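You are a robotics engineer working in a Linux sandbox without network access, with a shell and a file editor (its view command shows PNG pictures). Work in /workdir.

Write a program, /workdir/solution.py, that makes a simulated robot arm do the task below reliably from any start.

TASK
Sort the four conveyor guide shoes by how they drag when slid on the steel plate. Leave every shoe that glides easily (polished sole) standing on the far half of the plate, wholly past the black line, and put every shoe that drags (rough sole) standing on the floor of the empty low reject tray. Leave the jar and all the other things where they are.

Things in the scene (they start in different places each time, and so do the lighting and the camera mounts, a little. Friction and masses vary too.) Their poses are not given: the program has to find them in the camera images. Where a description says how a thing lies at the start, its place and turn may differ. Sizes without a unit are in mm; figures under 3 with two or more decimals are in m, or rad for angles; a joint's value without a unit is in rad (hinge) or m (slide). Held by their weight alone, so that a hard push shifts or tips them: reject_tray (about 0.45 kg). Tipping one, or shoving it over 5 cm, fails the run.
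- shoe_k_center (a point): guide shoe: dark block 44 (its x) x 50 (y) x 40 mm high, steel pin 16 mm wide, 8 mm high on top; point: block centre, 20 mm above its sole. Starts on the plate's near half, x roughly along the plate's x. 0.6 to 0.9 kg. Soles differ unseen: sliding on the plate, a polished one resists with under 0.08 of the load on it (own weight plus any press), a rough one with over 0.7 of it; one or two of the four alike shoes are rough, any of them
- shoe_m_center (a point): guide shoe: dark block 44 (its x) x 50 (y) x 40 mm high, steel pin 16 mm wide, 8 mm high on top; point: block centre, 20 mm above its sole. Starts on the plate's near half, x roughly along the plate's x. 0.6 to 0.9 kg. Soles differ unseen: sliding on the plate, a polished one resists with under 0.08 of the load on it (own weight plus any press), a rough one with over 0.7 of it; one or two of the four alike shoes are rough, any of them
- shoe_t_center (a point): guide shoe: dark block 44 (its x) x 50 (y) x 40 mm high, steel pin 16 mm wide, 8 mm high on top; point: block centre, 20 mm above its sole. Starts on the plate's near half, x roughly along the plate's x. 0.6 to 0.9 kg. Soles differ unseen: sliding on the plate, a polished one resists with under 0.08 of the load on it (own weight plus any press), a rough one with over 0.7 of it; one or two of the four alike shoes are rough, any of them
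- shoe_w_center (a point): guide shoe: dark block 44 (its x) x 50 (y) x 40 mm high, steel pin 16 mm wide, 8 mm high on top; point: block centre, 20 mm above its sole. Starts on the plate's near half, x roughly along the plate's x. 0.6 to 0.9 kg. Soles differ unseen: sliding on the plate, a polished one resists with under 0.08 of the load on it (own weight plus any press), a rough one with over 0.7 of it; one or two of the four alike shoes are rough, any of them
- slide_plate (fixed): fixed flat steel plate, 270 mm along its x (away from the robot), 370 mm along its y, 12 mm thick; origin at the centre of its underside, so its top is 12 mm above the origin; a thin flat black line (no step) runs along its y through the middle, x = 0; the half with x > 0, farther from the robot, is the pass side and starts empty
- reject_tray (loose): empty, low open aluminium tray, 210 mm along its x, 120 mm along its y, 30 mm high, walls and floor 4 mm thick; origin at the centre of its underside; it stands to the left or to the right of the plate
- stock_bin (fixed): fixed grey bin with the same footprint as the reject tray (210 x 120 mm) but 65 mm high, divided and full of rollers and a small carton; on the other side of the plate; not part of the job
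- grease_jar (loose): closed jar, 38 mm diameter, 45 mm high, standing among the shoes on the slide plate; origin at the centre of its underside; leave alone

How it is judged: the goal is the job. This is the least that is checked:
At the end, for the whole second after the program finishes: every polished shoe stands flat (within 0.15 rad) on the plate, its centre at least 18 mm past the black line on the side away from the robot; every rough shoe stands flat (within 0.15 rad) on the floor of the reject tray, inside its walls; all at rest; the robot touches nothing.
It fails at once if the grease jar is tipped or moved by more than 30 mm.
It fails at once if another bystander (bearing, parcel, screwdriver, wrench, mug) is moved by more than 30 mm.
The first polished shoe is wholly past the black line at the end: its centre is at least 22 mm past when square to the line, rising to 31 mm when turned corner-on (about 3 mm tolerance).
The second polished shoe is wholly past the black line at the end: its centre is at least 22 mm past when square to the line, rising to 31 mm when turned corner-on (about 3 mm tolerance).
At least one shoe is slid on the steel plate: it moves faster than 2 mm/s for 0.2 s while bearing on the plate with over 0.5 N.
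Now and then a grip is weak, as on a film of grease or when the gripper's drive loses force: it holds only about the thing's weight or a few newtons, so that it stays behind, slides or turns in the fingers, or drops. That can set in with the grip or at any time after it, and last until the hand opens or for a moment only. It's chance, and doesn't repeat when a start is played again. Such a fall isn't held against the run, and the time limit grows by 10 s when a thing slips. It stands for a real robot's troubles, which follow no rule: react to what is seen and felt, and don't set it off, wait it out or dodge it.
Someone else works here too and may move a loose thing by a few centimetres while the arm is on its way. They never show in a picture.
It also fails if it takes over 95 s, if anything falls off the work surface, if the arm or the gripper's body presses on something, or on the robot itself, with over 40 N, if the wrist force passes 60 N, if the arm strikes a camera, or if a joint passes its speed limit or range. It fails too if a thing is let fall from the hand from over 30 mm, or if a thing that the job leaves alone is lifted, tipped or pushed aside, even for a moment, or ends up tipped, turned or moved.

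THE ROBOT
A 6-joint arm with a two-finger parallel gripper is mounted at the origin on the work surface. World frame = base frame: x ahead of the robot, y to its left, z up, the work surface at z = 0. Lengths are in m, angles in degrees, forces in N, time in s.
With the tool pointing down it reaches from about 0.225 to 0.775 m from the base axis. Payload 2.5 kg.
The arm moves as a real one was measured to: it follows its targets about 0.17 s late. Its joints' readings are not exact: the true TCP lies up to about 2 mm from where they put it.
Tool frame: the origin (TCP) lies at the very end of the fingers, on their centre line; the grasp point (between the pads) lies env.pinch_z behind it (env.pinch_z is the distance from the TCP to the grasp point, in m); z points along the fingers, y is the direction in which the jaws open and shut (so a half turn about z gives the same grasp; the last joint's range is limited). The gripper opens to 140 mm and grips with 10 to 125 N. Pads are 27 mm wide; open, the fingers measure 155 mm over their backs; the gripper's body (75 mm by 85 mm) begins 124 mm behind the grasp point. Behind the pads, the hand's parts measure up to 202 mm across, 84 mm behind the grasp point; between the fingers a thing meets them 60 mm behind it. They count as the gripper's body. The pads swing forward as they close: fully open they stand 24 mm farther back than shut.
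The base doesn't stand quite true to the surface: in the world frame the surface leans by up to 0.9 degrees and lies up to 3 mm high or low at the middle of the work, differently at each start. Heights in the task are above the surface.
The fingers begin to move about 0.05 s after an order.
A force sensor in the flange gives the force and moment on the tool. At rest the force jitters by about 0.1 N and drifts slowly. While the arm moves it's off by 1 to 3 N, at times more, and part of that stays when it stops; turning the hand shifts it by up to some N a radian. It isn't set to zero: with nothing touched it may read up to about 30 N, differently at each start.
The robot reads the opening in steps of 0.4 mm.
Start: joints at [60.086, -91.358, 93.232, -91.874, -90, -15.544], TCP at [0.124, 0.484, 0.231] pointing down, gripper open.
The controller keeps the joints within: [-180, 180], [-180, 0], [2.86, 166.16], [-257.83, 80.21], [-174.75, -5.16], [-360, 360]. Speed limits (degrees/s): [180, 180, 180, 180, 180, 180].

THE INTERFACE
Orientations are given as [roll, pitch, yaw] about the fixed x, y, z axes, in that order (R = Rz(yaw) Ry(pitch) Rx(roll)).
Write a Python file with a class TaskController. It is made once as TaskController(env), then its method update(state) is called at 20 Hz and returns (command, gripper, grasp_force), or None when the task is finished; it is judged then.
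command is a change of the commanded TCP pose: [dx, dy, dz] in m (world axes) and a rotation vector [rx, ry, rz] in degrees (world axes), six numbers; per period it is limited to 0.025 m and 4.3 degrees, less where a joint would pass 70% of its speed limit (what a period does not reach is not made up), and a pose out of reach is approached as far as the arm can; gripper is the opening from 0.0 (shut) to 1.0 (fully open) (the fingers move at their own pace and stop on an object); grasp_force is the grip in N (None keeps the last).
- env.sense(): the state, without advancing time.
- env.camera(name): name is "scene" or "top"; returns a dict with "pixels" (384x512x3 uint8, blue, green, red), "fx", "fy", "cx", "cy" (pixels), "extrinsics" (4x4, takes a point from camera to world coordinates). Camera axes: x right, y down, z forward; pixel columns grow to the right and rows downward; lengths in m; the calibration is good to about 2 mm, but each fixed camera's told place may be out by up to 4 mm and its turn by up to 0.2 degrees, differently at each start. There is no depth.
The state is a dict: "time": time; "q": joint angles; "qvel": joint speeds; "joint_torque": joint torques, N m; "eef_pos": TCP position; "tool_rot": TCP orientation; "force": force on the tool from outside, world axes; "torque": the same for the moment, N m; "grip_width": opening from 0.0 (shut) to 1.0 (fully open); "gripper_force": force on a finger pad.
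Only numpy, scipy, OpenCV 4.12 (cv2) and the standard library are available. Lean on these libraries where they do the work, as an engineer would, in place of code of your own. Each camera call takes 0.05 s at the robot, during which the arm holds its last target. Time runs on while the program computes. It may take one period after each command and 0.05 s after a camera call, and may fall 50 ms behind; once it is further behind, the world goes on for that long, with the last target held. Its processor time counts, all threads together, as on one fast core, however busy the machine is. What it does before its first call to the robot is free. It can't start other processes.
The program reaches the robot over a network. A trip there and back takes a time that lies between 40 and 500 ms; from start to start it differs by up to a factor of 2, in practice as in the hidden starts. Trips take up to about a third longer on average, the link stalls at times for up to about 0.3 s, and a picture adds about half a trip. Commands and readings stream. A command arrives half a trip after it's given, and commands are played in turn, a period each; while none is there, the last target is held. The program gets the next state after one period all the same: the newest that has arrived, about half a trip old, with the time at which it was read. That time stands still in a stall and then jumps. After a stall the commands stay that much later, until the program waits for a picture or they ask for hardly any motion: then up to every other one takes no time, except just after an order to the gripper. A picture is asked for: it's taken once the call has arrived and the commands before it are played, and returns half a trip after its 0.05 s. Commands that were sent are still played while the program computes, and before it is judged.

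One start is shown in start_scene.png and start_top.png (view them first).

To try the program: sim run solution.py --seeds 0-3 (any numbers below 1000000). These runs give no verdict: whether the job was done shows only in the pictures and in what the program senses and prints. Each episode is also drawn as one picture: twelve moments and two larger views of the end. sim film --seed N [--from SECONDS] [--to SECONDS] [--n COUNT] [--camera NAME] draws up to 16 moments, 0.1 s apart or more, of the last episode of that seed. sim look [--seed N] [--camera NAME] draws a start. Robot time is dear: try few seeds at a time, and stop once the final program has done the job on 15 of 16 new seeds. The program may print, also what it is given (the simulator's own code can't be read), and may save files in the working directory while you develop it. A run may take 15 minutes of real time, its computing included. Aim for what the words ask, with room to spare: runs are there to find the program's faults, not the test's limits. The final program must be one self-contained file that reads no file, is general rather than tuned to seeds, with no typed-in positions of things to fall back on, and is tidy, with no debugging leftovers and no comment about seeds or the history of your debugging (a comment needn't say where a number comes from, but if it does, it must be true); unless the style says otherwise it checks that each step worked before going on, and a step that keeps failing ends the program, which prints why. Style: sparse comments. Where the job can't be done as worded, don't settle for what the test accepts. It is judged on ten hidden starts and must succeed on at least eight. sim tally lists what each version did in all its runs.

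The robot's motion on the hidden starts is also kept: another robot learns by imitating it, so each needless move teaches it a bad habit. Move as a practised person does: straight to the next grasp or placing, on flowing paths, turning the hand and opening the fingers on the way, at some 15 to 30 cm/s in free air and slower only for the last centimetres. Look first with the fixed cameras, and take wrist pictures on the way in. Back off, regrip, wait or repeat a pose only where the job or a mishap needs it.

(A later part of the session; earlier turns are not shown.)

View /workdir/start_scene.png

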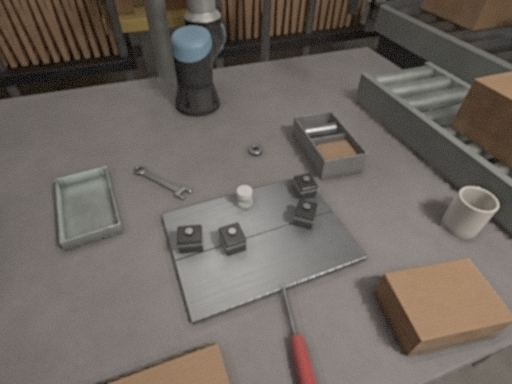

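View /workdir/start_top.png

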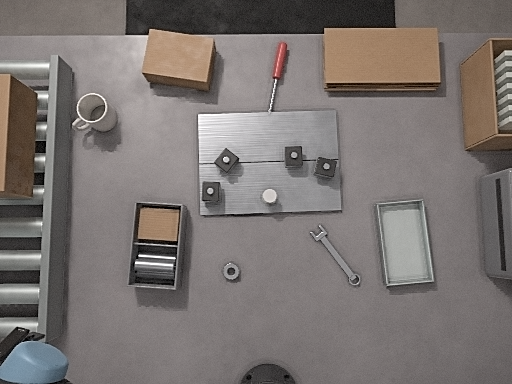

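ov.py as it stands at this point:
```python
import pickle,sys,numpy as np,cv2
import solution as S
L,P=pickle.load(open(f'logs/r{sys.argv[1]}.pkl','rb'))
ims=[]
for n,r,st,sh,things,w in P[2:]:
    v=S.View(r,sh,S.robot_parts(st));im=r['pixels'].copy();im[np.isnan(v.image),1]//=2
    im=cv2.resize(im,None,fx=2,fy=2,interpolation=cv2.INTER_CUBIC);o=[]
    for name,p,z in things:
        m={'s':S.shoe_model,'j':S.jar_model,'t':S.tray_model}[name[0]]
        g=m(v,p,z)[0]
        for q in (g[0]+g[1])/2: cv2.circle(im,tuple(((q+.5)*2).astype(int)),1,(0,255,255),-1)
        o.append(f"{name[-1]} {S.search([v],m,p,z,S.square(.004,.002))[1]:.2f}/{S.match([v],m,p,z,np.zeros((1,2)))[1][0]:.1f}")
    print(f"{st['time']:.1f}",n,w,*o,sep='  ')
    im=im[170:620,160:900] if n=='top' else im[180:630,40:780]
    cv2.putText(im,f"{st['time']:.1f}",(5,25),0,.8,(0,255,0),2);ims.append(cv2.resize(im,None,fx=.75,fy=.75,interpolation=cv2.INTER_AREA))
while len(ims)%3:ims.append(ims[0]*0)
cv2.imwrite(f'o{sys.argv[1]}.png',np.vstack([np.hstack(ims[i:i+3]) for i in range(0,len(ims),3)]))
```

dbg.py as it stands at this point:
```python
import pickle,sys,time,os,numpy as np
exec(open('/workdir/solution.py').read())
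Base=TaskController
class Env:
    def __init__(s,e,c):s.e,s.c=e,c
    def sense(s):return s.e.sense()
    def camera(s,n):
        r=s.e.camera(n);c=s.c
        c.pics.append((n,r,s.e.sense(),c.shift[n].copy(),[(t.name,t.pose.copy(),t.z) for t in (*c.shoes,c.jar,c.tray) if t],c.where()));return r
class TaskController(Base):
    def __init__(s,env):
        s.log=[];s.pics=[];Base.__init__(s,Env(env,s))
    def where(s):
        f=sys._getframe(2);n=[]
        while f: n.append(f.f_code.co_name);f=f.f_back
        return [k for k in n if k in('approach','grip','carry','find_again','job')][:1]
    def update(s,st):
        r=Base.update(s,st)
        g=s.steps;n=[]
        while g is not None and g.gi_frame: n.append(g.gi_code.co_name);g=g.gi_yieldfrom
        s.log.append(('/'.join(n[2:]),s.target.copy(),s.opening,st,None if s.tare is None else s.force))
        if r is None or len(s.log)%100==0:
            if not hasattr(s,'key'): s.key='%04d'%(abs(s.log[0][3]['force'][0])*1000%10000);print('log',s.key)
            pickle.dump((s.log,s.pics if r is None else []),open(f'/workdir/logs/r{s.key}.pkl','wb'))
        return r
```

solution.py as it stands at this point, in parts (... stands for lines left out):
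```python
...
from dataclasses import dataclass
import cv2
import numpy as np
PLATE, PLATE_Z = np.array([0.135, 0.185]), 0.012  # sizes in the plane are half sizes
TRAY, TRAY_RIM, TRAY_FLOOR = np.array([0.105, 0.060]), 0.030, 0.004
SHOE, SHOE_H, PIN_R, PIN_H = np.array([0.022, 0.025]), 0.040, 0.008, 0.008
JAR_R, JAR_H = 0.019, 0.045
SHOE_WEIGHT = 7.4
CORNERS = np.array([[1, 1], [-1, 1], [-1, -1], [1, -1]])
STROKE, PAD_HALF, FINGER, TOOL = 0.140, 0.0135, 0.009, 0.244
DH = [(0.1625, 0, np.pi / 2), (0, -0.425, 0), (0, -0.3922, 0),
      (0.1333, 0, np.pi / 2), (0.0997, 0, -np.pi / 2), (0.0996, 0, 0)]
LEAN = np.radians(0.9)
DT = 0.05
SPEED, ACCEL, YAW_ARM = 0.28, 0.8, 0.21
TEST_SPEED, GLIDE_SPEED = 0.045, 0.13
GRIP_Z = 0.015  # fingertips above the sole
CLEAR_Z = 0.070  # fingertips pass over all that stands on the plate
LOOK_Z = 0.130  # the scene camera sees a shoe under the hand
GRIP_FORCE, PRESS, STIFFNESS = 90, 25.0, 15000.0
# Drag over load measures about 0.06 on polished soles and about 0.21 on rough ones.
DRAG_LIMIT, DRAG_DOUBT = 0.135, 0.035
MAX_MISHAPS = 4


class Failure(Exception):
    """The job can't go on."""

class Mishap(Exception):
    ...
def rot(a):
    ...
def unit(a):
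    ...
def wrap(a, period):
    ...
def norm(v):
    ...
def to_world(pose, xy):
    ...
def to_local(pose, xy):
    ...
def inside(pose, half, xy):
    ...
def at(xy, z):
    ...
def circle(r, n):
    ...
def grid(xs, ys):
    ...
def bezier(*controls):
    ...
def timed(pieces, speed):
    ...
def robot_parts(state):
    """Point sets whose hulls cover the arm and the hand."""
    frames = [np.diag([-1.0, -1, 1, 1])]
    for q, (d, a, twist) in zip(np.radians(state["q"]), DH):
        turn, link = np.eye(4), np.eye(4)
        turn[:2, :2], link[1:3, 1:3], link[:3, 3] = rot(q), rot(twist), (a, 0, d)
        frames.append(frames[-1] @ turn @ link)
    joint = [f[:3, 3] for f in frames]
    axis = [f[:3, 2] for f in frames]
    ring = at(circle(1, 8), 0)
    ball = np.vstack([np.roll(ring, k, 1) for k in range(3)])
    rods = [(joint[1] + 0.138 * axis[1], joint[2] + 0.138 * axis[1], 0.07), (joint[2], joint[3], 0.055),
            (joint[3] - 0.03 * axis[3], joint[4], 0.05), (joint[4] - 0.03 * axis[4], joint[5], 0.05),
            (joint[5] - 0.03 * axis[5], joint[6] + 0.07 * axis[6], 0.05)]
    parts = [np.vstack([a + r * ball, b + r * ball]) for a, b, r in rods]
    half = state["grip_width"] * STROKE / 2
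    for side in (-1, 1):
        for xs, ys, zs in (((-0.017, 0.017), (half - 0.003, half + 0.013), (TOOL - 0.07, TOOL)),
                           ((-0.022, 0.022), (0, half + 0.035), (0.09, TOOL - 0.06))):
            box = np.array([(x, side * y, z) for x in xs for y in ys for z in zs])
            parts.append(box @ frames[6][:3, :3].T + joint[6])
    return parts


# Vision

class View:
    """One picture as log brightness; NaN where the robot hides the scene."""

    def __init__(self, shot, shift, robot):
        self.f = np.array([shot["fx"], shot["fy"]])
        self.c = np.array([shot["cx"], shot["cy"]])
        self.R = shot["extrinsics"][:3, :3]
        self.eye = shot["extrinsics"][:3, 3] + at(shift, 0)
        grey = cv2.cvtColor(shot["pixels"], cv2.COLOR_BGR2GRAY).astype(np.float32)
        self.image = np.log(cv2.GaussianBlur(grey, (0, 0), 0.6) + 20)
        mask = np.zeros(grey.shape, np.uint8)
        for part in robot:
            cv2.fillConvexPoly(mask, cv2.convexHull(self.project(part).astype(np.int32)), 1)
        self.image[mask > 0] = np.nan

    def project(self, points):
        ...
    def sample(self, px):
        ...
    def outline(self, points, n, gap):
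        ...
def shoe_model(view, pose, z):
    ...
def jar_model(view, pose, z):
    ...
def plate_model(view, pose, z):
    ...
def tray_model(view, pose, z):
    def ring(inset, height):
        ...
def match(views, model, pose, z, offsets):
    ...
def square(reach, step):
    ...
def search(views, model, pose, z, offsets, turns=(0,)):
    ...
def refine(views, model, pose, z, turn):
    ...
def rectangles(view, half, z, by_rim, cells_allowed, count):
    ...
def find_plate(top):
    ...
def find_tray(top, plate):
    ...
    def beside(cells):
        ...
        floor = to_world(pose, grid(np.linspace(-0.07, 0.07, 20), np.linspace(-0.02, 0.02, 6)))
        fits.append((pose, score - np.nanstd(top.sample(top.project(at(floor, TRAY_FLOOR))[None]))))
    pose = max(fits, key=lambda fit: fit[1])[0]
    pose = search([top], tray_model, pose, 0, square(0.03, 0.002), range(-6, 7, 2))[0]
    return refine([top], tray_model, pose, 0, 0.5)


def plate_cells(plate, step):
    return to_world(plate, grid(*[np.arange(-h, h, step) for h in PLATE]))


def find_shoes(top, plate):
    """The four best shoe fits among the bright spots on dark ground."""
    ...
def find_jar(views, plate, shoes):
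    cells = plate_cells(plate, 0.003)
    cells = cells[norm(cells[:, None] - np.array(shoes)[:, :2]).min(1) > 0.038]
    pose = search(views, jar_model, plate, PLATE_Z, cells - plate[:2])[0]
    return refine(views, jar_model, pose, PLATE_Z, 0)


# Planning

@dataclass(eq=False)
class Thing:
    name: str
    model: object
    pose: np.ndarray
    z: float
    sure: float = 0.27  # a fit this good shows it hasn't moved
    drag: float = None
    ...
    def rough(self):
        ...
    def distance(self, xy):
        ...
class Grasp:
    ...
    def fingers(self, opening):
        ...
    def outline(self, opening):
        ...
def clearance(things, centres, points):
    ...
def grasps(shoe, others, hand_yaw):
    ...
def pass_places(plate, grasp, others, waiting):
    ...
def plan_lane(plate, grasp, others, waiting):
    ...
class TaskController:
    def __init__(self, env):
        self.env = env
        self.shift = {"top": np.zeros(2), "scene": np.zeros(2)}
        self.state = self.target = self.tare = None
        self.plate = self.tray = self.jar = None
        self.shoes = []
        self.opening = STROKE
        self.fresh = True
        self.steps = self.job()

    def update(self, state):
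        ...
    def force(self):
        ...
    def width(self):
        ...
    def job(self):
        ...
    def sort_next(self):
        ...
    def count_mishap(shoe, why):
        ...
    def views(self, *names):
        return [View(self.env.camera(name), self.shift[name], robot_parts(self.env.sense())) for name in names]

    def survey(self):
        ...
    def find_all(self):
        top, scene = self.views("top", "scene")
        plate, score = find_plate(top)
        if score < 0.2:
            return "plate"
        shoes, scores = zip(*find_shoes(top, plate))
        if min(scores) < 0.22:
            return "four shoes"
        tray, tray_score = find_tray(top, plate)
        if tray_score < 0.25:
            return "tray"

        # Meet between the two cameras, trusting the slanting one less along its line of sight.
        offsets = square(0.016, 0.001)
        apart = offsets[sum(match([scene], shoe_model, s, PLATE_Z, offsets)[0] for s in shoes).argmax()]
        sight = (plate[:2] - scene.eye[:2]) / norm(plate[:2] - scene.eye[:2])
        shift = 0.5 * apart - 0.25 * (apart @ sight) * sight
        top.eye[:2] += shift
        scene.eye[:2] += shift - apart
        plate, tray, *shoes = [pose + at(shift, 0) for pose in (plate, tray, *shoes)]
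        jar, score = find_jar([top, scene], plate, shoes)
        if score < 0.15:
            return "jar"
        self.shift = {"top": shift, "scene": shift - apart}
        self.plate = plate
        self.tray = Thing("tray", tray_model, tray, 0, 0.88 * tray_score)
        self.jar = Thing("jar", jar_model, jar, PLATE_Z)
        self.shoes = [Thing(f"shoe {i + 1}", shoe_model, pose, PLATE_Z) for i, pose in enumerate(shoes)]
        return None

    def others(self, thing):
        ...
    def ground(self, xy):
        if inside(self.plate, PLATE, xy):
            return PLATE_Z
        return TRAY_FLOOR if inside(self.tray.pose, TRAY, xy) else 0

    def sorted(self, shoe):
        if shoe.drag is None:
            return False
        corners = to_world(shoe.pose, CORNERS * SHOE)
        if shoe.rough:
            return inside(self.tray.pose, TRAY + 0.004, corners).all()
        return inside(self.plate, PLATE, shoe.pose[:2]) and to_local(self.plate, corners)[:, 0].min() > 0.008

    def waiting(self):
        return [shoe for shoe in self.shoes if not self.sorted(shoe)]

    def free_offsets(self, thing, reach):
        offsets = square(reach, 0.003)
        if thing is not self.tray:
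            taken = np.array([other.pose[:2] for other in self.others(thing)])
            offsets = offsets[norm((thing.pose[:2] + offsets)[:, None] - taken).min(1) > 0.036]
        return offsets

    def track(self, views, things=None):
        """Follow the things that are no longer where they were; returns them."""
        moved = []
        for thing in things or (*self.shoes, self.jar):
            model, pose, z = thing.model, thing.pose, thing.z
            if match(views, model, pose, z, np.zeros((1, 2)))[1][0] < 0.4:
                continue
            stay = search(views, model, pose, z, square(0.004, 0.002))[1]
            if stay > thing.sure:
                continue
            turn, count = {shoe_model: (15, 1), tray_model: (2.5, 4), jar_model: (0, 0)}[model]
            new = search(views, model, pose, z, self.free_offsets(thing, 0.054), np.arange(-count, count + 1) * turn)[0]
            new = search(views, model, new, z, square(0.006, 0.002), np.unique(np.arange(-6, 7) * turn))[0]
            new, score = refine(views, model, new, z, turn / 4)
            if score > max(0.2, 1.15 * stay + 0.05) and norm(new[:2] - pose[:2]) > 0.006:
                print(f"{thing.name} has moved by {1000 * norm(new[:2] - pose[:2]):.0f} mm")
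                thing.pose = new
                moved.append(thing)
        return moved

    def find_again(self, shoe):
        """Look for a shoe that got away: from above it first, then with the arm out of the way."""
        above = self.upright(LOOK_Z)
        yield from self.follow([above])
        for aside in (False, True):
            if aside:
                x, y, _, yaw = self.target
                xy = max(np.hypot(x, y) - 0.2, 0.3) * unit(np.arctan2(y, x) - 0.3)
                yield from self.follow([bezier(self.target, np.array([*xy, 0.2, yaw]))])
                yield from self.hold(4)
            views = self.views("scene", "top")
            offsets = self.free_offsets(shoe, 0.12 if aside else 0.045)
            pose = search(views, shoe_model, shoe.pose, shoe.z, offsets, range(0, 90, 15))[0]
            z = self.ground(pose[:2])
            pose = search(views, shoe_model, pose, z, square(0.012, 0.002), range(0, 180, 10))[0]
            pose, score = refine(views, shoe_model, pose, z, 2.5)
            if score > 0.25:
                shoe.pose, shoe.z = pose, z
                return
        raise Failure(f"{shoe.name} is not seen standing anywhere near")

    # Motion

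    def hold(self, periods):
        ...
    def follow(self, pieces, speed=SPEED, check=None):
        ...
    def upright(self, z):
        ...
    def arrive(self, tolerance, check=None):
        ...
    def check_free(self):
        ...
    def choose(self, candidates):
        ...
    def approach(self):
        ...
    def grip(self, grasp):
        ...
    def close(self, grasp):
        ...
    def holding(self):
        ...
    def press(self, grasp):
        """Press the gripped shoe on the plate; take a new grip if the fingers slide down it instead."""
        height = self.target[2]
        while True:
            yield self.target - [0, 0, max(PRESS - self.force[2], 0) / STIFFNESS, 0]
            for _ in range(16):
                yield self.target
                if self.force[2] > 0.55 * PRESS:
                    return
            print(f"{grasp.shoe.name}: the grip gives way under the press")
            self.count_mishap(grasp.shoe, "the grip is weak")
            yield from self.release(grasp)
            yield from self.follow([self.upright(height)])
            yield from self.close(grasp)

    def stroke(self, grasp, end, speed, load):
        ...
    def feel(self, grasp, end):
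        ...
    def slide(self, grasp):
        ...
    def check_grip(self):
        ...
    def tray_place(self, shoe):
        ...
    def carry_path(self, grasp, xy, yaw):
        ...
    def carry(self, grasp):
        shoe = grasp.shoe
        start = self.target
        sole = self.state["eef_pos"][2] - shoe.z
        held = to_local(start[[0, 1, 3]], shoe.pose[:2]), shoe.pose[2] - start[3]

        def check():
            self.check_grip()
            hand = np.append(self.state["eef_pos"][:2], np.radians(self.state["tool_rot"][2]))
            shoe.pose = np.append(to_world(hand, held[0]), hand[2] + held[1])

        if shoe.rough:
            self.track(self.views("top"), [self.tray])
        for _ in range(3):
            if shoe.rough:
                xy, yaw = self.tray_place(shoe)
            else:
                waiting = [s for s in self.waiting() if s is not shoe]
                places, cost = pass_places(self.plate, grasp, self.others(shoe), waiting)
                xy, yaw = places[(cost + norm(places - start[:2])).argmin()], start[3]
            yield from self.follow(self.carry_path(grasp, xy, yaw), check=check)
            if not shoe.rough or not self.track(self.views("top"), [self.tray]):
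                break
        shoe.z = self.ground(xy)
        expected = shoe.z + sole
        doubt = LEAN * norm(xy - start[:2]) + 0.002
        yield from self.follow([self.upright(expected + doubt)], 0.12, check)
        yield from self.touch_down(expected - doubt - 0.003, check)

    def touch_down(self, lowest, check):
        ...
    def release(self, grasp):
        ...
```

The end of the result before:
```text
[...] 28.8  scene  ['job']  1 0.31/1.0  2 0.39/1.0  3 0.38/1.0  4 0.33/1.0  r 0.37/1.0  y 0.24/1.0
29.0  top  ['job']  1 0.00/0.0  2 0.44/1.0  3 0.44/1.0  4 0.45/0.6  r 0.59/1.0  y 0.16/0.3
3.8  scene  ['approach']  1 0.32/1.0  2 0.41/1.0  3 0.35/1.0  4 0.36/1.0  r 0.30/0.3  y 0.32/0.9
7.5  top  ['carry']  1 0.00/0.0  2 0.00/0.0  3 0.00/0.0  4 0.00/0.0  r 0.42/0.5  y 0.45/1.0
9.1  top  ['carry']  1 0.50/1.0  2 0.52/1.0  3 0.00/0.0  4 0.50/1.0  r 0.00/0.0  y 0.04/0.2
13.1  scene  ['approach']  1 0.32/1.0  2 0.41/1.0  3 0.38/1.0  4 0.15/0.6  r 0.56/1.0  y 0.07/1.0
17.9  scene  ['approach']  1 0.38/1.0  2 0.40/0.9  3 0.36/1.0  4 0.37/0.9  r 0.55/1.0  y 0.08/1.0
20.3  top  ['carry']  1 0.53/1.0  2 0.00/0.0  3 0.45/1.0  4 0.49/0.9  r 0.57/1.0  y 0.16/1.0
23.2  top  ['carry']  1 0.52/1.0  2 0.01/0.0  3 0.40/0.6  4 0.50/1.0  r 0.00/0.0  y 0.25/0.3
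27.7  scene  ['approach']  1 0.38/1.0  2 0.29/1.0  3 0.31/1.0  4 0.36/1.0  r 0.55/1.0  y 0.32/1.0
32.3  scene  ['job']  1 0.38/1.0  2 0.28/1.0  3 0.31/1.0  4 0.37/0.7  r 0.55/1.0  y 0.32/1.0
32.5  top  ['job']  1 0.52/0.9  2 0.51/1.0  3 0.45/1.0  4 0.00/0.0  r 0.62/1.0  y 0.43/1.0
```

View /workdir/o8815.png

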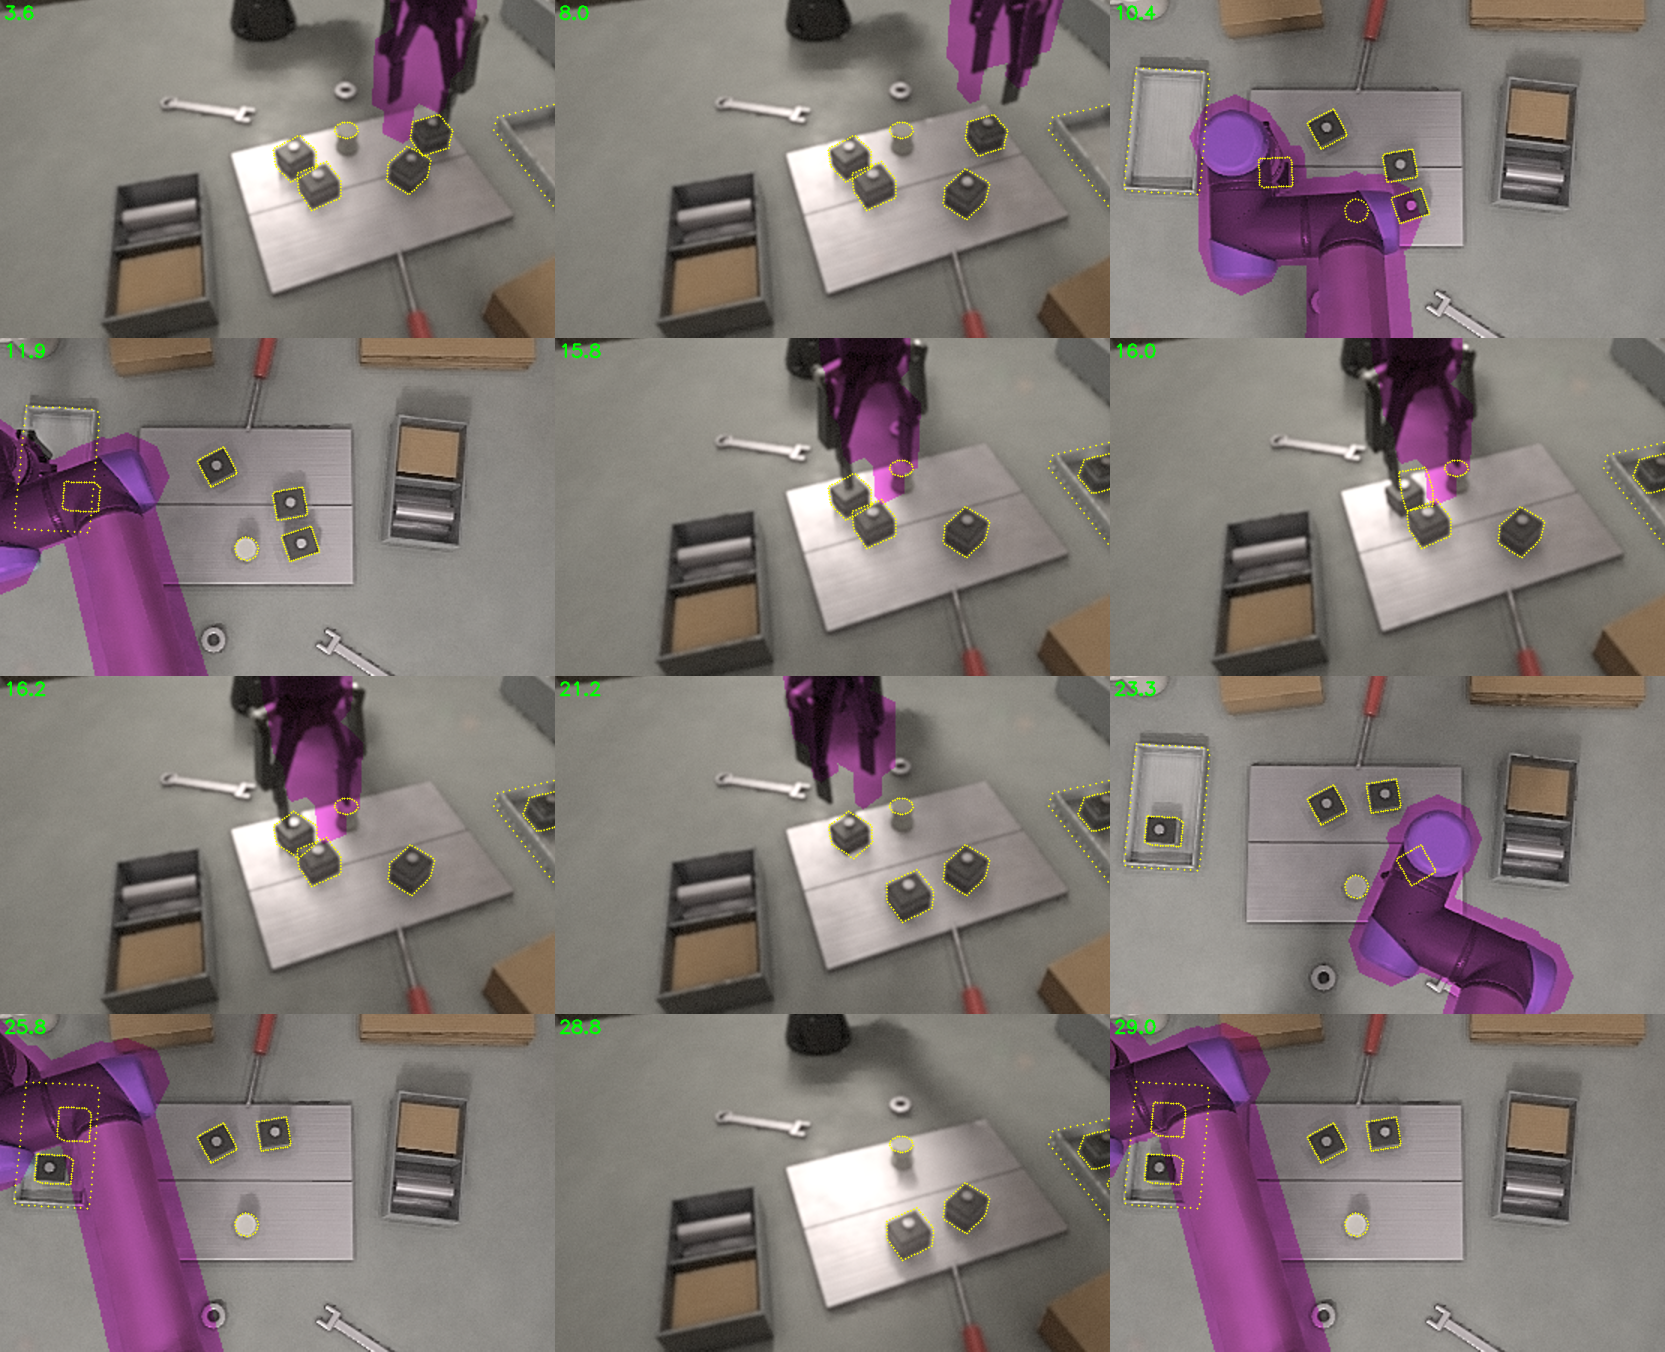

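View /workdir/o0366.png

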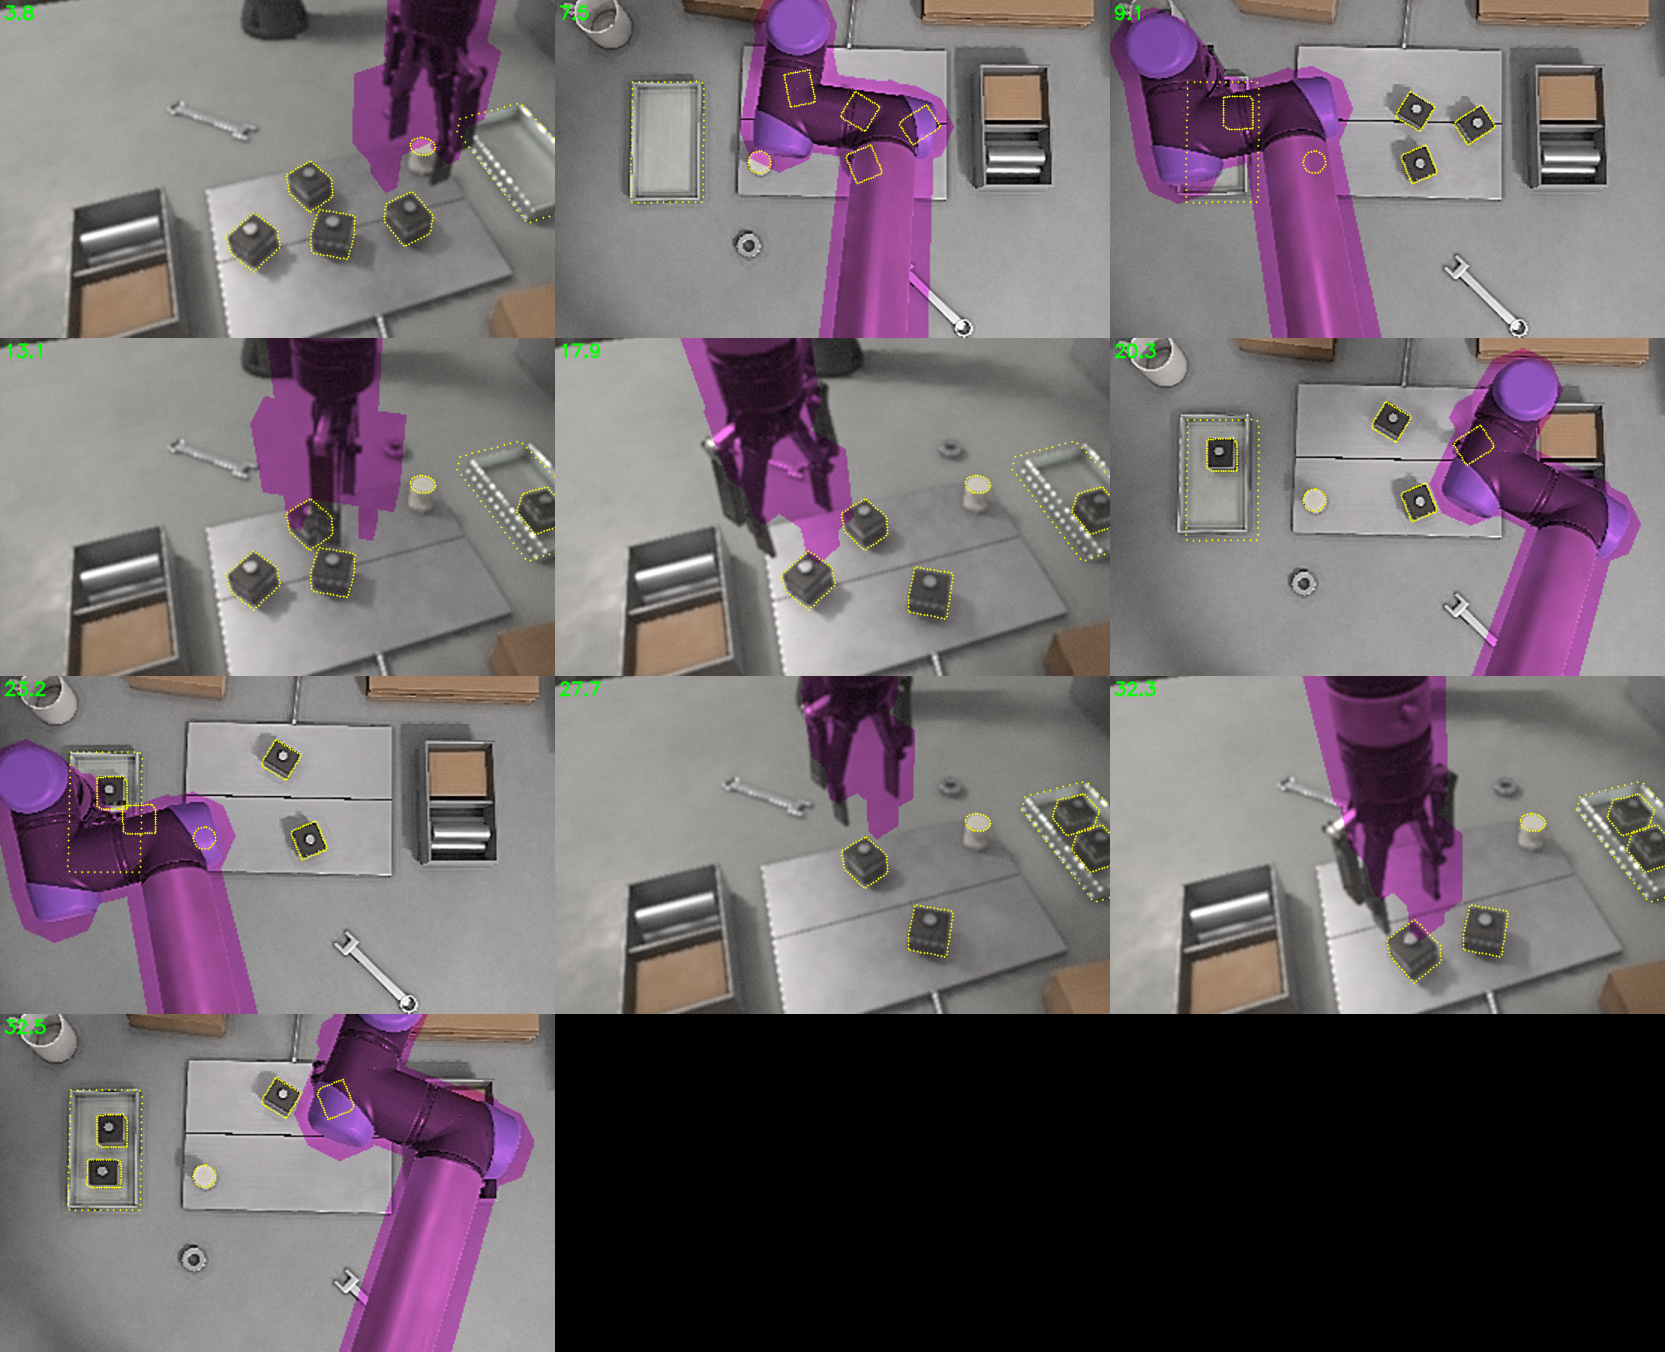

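```bash
cd /workdir; python - <<'E'
s=open('solution.py').read()
def R(a,b):
    global s
    assert s.count(a)==1,a
    s=s.replace(a,b)
R("""    for side in (-1, 1):
        for xs, ys, zs in (((-0.017, 0.017), (half - 0.003, half + 0.013), (TOOL - 0.07, TOOL)),
                           ((-0.022, 0.022), (0, half + 0.035), (0.09, TOOL - 0.06))):
            box = np.array([(x, side * y, z) for x in xs for y in ys for z in zs])
            parts.append(box @ frames[6][:3, :3].T + joint[6])
""","""    boxes = [((half - 0.004, half + 0.015), 0.018, (TOOL - 0.07, TOOL)),
             ((0, half + 0.04), 0.022, (0.09, TOOL - 0.06))]
    if state["gripper_force"] > 1:
        boxes.append(((0, 0.03), 0.03, (TOOL - 0.035, TOOL + GRIP_Z)))
    for side in (-1, 1):
        for xs, y, zs in boxes:
            box = np.array([(side * x, k * y, z) for x in xs for k in (-1, 1) for z in zs])
            parts.append(box @ frames[6][:3, :3].T + joint[6])
""")
R("0.135, 0.035","0.125, 0.03")
R("about 0.06 on polished soles and about 0.21","about 0.05 on polished soles and about 0.2")
R('''def plate_cells(''','''def rim_pattern(view, pose, offsets):
    """Brightness steps across the tray's walls, for the tray at pose + each offset."""
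    along = np.linspace(-0.9, 0.9, 16)
    edge = np.vstack([grid(along, [-1, 1]), grid([-1, 1], along[::2])])
    rings = np.array([edge * (TRAY - inset) for inset in np.arange(-0.010, 0.016, 0.004)])
    px = view.project(at(to_world(pose, rings), TRAY_RIM)).reshape(-1, 2)
    moved = view.project(at(pose[:2] + offsets, TRAY_RIM)) - view.project(at(pose[:2], TRAY_RIM))
    grey = view.sample(moved[:, None].astype(np.float32) + px.astype(np.float32))
    step = grey[:, len(edge):] - grey[:, :-len(edge)]
    return step / (0.1 + np.abs(step))


def match_rim(views, patterns, pose, offsets):
    """Correlation with the tray's first look in each view, and how many views' worth of it is in sight."""
    now = np.hstack([rim_pattern(view, pose, offsets) for view in views])
    first = np.hstack([patterns[view.name] for view in views])
    ok = np.isfinite(now * first)
    now, first = np.where(ok, now, 0), np.where(ok, first, 0)
    seen = ok.mean(1) * len(views)
    return (now * first).sum(1) / (norm(now) * norm(first) + 1e-6) * np.minimum(seen / 0.3, 1), seen


def search_rim(views, patterns, pose, offsets, turns):
    trials = [pose + [0, 0, turn] for turn in np.radians(turns)]
    scores = np.array([match_rim(views, patterns, trial, offsets)[0] for trial in trials])
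    i, j = np.unravel_index(scores.argmax(), scores.shape)
    return trials[i] + at(offsets[j], 0), scores[i, j]


def plate_cells(''')
R("""    def __init__(self, shot, shift, robot):
""","""    def __init__(self, name, shot, shift, robot):
        self.name = name
""")
R("[View(self.env.camera(name), self.shift[name], robot_parts(self.env.sense())) for name in names]","[View(name, self.env.camera(name), self.shift[name], robot_parts(self.env.sense()))\n                for name in names]")
R("    sure: float = 0.27  # a fit this good shows it hasn't moved\n","")
R("""        tray, tray_score = find_tray(top, plate)
        if tray_score < 0.25""","""        tray, score = find_tray(top, plate)
        if score < 0.25""")
R("""        self.plate = plate
        self.tray = Thing("tray", tray_model, tray, 0, 0.88 * tray_score)
""","""        self.plate, self.tray = plate, tray
        self.rim = {view.name: rim_pattern(view, tray, np.zeros((1, 2))) for view in (top, scene)}
""")
R("self.plate = self.tray = self.jar = None","self.plate = self.tray = self.rim = self.jar = None")
s=s.replace("self.tray.pose","self.tray")
i=s.index("    def free_offsets");j=s.index("    def find_again")
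s=s[:i]+'''    def free_offsets(self, thing, reach):
        offsets = square(reach, 0.003)
        taken = np.array([other.pose[:2] for other in self.others(thing)])
        return offsets[norm((thing.pose[:2] + offsets)[:, None] - taken).min(1) > 0.036]

    def track(self, views):
        """Follow the shoes and the jar; says whether any has moved."""
        moved = False
        for thing in (*self.shoes, self.jar):
            model, pose, z = thing.model, thing.pose, thing.z
            if match(views, model, pose, z, np.zeros((1, 2)))[1][0] < 0.6:
                continue
            stay = search(views, model, pose, z, square(0.004, 0.002))[1]
            if stay > 0.24:
                continue
            turn = 15 if model is shoe_model else 0
            new = search(views, model, pose, z, self.free_offsets(thing, 0.054), {-turn, 0, turn})[0]
            new = search(views, model, new, z, square(0.006, 0.002), np.unique(np.arange(-6, 6) * turn))[0]
            new, score = refine(views, model, new, z, turn / 4)
            if score > max(0.22, stay + 0.1) and norm(new[:2] - pose[:2]) > 0.006:
                print(f"{thing.name} has moved by {1000 * norm(new[:2] - pose[:2]):.0f} mm")
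                thing.pose, moved = new, True
        return moved

    def track_tray(self, names):
        """Follow the tray with as few of these cameras as it takes; says whether it has moved."""
        views = []
        for name in names:
            views += self.views(name)
            stay, seen = np.ravel(match_rim(views, self.rim, self.tray, np.zeros((1, 2))))
            if seen > 0.45 and stay > 0.75:
                return False
        new = search_rim(views, self.rim, self.tray, square(0.048, 0.003), range(-12, 13, 3))[0]
        new, score = search_rim(views, self.rim, new, square(0.003, 0.001), range(-2, 3))
        shift = norm(to_world(new, CORNERS * TRAY) - to_world(self.tray, CORNERS * TRAY)).max()
        if score < max(0.45, stay + 0.1) or shift < 0.005:
            return False
        print(f"tray has moved by {1000 * norm(new[:2] - self.tray[:2]):.0f} mm")
        for shoe in self.shoes:
            if shoe.z == TRAY_FLOOR:
                xy = to_world(new, to_local(self.tray, shoe.pose[:2]))
                shoe.pose = np.append(xy, shoe.pose[2] + new[2] - self.tray[2])
        self.tray = new
        return True

'''+s[j:]
R("""            self.track(self.views("top"), [self.tray])
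""","""            self.track_tray(["top"])
""")
R("""not self.track(self.views("top"), [self.tray]):""","""not self.track_tray(["scene", "top"]):""")
R("""            yield self.target - [0, 0, max(PRESS - self.force[2], 0) / STIFFNESS, 0]
            for _ in range(16):
                yield self.target
                if self.force[2] > 0.55 * PRESS:
                    return
""","""            yield self.target - [0, 0, 0.8 * PRESS / STIFFNESS, 0]
            yield from self.hold(5)
            for _ in range(18):
                if self.force[2] > 0.55 * PRESS:
                    return
                yield self.stroke(grasp, grasp.xy, 0, PRESS)
""")
open('solution.py','w').write(s)
s=open('dbg.py').read().replace("(*c.shoes,c.jar,c.tray) if t]","(*c.shoes,c.jar) if t]+[('tray',c.tray,0)]");open('dbg.py','w').write(s)
s=open('ov.py').read().replace("S.View(r","S.View(n,r");open('ov.py','w').write(s)
E
cat > tr.py <<'E'
import pickle,sys,glob,numpy as np,io,contextlib
import solution as S
np.set_printoptions(precision=0,suppress=True)
rng=np.random.default_rng(0)
class Env:
    def camera(s,n):s.n=n;return s.p[n][1]
    def sense(s):return s.p[s.n][2]
for k,t in (('0662',15.4),('8014',8.1),('0366',8.4),('8812',4.0)):
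    L,P=pickle.load(open(f'logs/r{k}.pkl','rb'));s=min(L,key=lambda l:abs(l[3]['time']-t));tr=P[2][4][-1][1];print(k,s[0],s[3]['eef_pos']*1e3,tr*1e3,S.norm(s[3]['eef_pos']-S.at(tr[:2],0)))
for f in sorted(glob.glob('logs/r*.pkl')):
    L,P=pickle.load(open(f,'rb'));e=Env();e.p={p[0]:p for p in P[:2]};c=S.TaskController(e);c.survey();t0=c.tray.copy();o=[]
    for p in P[2:]:
        e.p={p[0]:p};v=c.views(p[0]);st,seen=np.ravel(S.match_rim(v,c.rim,t0,np.zeros((1,2))))
        a=rng.uniform(0,6.3);c.tray=t0+[*(.025*S.unit(a)),rng.uniform(-.08,.08)]
        with contextlib.redirect_stdout(io.StringIO()):c.track_tray([p[0]])
        o.append(f"{p[0][0]}{st:.2f}/{seen:.1f}:{S.norm((c.tray-t0)[:2])*1e3:.0f}")
    print(f[6:10],round(t0[1],2),*o)
E
python tr.py; python ov.py 0366 >/dev/null
```

View /workdir/o0366.png

```text
0662 slide/feel [ 579. -125.   28.] [ 584. -328.  -15.] 0.20502996523326966
8014 grip/follow [ 582. -101.  135.] [ 552. -384.  -70.] 0.314920054402083
0366 carry/follow [632. 143.  64.] [554. 288.  35.] 0.17658946166804754
8812 grip/follow [515.  51.  75.] [528. 232. -70.] 0.19676769943477318
0003 0.27 s0.92/1.0:0 s0.89/1.0:0 s0.93/1.0:0 t0.94/1.0:1 t0.95/0.4:0 s0.81/1.0:2 t0.88/1.0:1 t0.31/0.1:25 s0.67/0.9:2 t0.32/0.2:25
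0366 0.29 s0.91/0.7:2 t0.93/1.0:0 t-0.05/0.1:25 s-0.33/1.0:16 s-0.29/1.0:17 t0.32/1.0:16 t0.07/0.3:16 s-0.30/1.0:17 s-0.29/1.0:19 t0.35/1.0:17
0662 -0.33 s0.89/1.0:1 t0.98/1.0:1 s0.90/1.0:2 t0.97/1.0:1 s0.94/1.0:1 t0.98/0.7:1 t-0.27/0.6:19 t-0.32/0.6:20 s-0.23/1.0:64 t-0.36/1.0:20 t-0.14/0.6:19 s-0.19/1.0:20 t-0.06/0.6:20
2503 0.27 s0.93/0.6:1 t0.96/1.0:0 s0.95/1.0:1 t0.97/1.0:0 s0.95/1.0:0 t0.97/1.0:0 t0.50/0.2:1 s0.86/1.0:3 t0.88/1.0:1 t0.86/0.5:1 s0.88/1.0:2 t0.77/0.5:2
3847 0.32 s1.00/1.0:1 s0.99/1.0:0 s1.00/1.0:0 t1.00/1.0:0 t0.97/0.3:1 s0.91/1.0:0 t0.92/1.0:1 t0.44/0.1:32 s0.89/1.0:2 t0.57/0.2:3
4748 0.4 s0.95/0.4:1 s0.96/1.0:1 s0.96/0.8:0 t0.99/1.0:0 t0.34/0.1:25 s0.78/0.7:1 t0.88/0.7:1 t0.95/0.3:1 s0.65/1.0:2 t0.82/0.3:2
8014 -0.38 s0.98/1.0:3 t1.00/1.0:1 s-0.06/1.0:24 t-0.15/0.8:25 t-0.01/0.5:25 s-0.05/1.0:24 t-0.27/0.5:24 t-0.16/0.6:24 s-0.03/1.0:44 t-0.17/1.0:23 s-0.04/1.0:43 t-0.15/1.0:24
8812 0.23 s0.97/1.0:1 s-0.18/1.0:19 t0.26/1.0:21 t0.12/0.1:20 s-0.25/1.0:21 s-0.24/1.0:21 t0.27/1.0:20 t0.18/0.5:21 s-0.30/1.0:20 t0.17/0.5:20
8815 0.36 s0.95/1.0:1 s0.95/1.0:0 t0.97/0.8:1 t0.97/0.3:1 s0.86/1.0:1 s0.86/1.0:1 s0.87/1.0:1 s0.87/1.0:1 t0.90/1.0:1 t0.49/0.2:33 s0.75/0.9:1 t0.72/0.3:1
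8854 0.21 s1.00/1.0:1 t0.99/1.0:1 s1.00/1.0:0 t1.00/1.0:0 s1.00/1.0:1 t1.00/1.0:0 t0.96/0.3:0 s0.95/1.0:1 t0.92/1.0:1 t0.41/0.2:19 s0.92/0.8:2 t0.48/0.2:2
```

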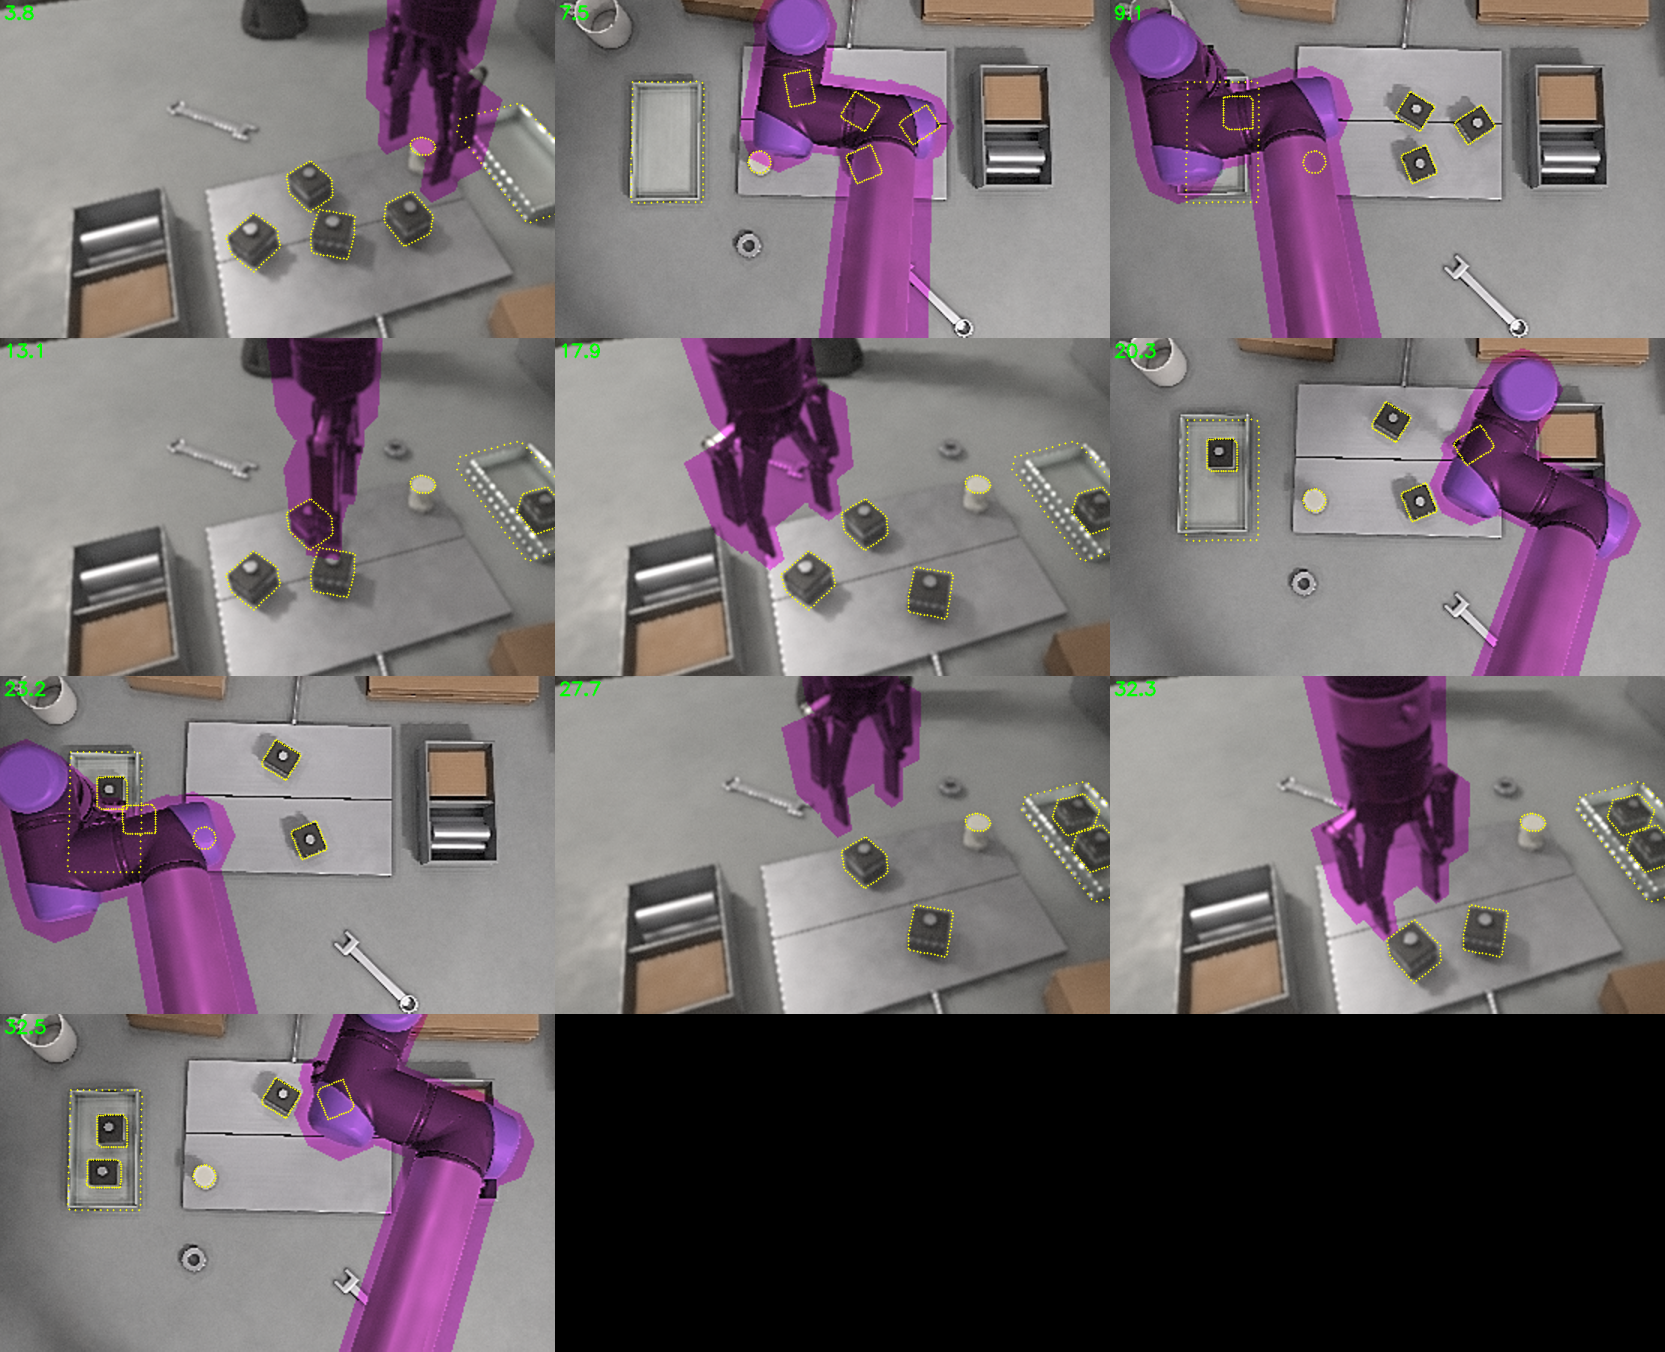

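```bash
cd /workdir; python - <<'E'
s=open('solution.py').read()
def R(a,b):
    global s
    assert s.count(a)==1,a
    s=s.replace(a,b)
R("""    along = np.linspace(-0.9, 0.9, 16)
    edge = np.vstack([grid(along, [-1, 1]), grid([-1, 1], along[::2])])""","""    along = np.linspace(-0.88, 0.88, 12)
    edge = np.vstack([grid(along, [-1, 1]), grid([-1, 1], along)])""")
R("""            if seen > 0.45 and stay > 0.75:
                return False
""","""            if seen > 0.6:
                break
        if seen < 0.35 or stay > 0.85:
            return False
""")
R("square(0.048, 0.003)","square(0.051, 0.003)")
open('solution.py','w').write(s)
E
cat > ts.py <<'E'
import pickle,sys,glob,numpy as np,io,contextlib
import solution as S
from multiprocessing import Pool
np.set_printoptions(precision=1,suppress=True,linewidth=200)
def run(f):
    rng=np.random.default_rng(0);out=[]
    L,P=pickle.load(open(f,'rb'))
    for n,r,st,sh,things,w in P:
        if w!=['approach']:continue
        v=S.View(n,r,sh,S.robot_parts(st))
        for k in range(-1,5):
            c=S.TaskController(None);T=[S.Thing(a,S.jar_model if a=='jar' else S.shoe_model,p.copy(),z) for a,p,z in things[:5]];c.shoes,c.jar=T[:4],T[4]
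            if k>=0:
                if T[k].z<.01 or S.match([v],T[k].model,T[k].pose,T[k].z,np.zeros((1,2)))[1][0]<.8:continue
                for _ in range(50):
                    T[k].pose=things[k][1]+[*(rng.uniform(.015,.04)*S.unit(rng.uniform(0,6.3))),rng.uniform(-.3,.3)*(k<4)]
                    if min(S.norm(o.pose[:2]-T[k].pose[:2]) for o in c.others(T[k]))>.055:break
            with contextlib.redirect_stdout(io.StringIO()):m=c.track([v])
            if k<0: out.append((-1,m,0,0));m and print('false',f,st['time'])
            else: out.append((k,m,S.norm(T[k].pose[:2]-things[k][1][:2])*1e3,abs(np.degrees(S.wrap(T[k].pose[2]-things[k][1][2],np.pi/2)))))
    return out
if __name__=='__main__':
  o=np.array(sum(Pool(4).map(run,sorted(glob.glob('logs/r*.pkl'))),[]))
  print('false',o[o[:,0]<0,1].sum(),(o[:,0]<0).sum())
  for nm,m in(('shoe',(o[:,0]>=0)&(o[:,0]<4)),('jar',o[:,0]==4)):
    a=o[m];print(nm,len(a),'missed',(a[:,1]==0).sum(),a[a[:,1]==0,2]);a=a[a[:,1]>0];print(np.percentile(a[:,2:],[50,90,97,100],axis=0).T)
E
OMP_NUM_THREADS=1 python ts.py
```

```text
multiprocessing.pool.RemoteTraceback: 
"""
AttributeError: 'set' object has no attribute 'radians'

The above exception was the direct cause of the following exception:

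Traceback (most recent call last):
  File "/workdir/ts.py", line 18, in run
    with contextlib.redirect_stdout(io.StringIO()):m=c.track([v])
                                                     ~~~~~~~^^^^^
  File "/workdir/solution.py", line 609, in track
    new = search(views, model, pose, z, self.free_offsets(thing, 0.054), {-turn, 0, turn})[0]
          ~~~~~~^^^^^^^^^^^^^^^^^^^^^^^^^^^^^^^^^^^^^^^^^^^^^^^^^^^^^^^^^^^^^^^^^^^^^^^^^^
  File "/workdir/solution.py", line 238, in search
    for turn in np.radians(turns):
                ~~~~~~~~~~^^^^^^^
TypeError: loop of ufunc does not support argument 0 of type set which has no callable radians method
"""

The above exception was the direct cause of the following exception:

Traceback (most recent call last):
  File "/workdir/ts.py", line 23, in <module>
    o=np.array(sum(Pool(4).map(run,sorted(glob.glob('logs/r*.pkl'))),[]))
                   ~~~~~~~~~~~^^^^^^^^^^^^^^^^^^^^^^^^^^^^^^^^^^^^^^
TypeError: loop of ufunc does not support argument 0 of type set which has no callable radians method
```

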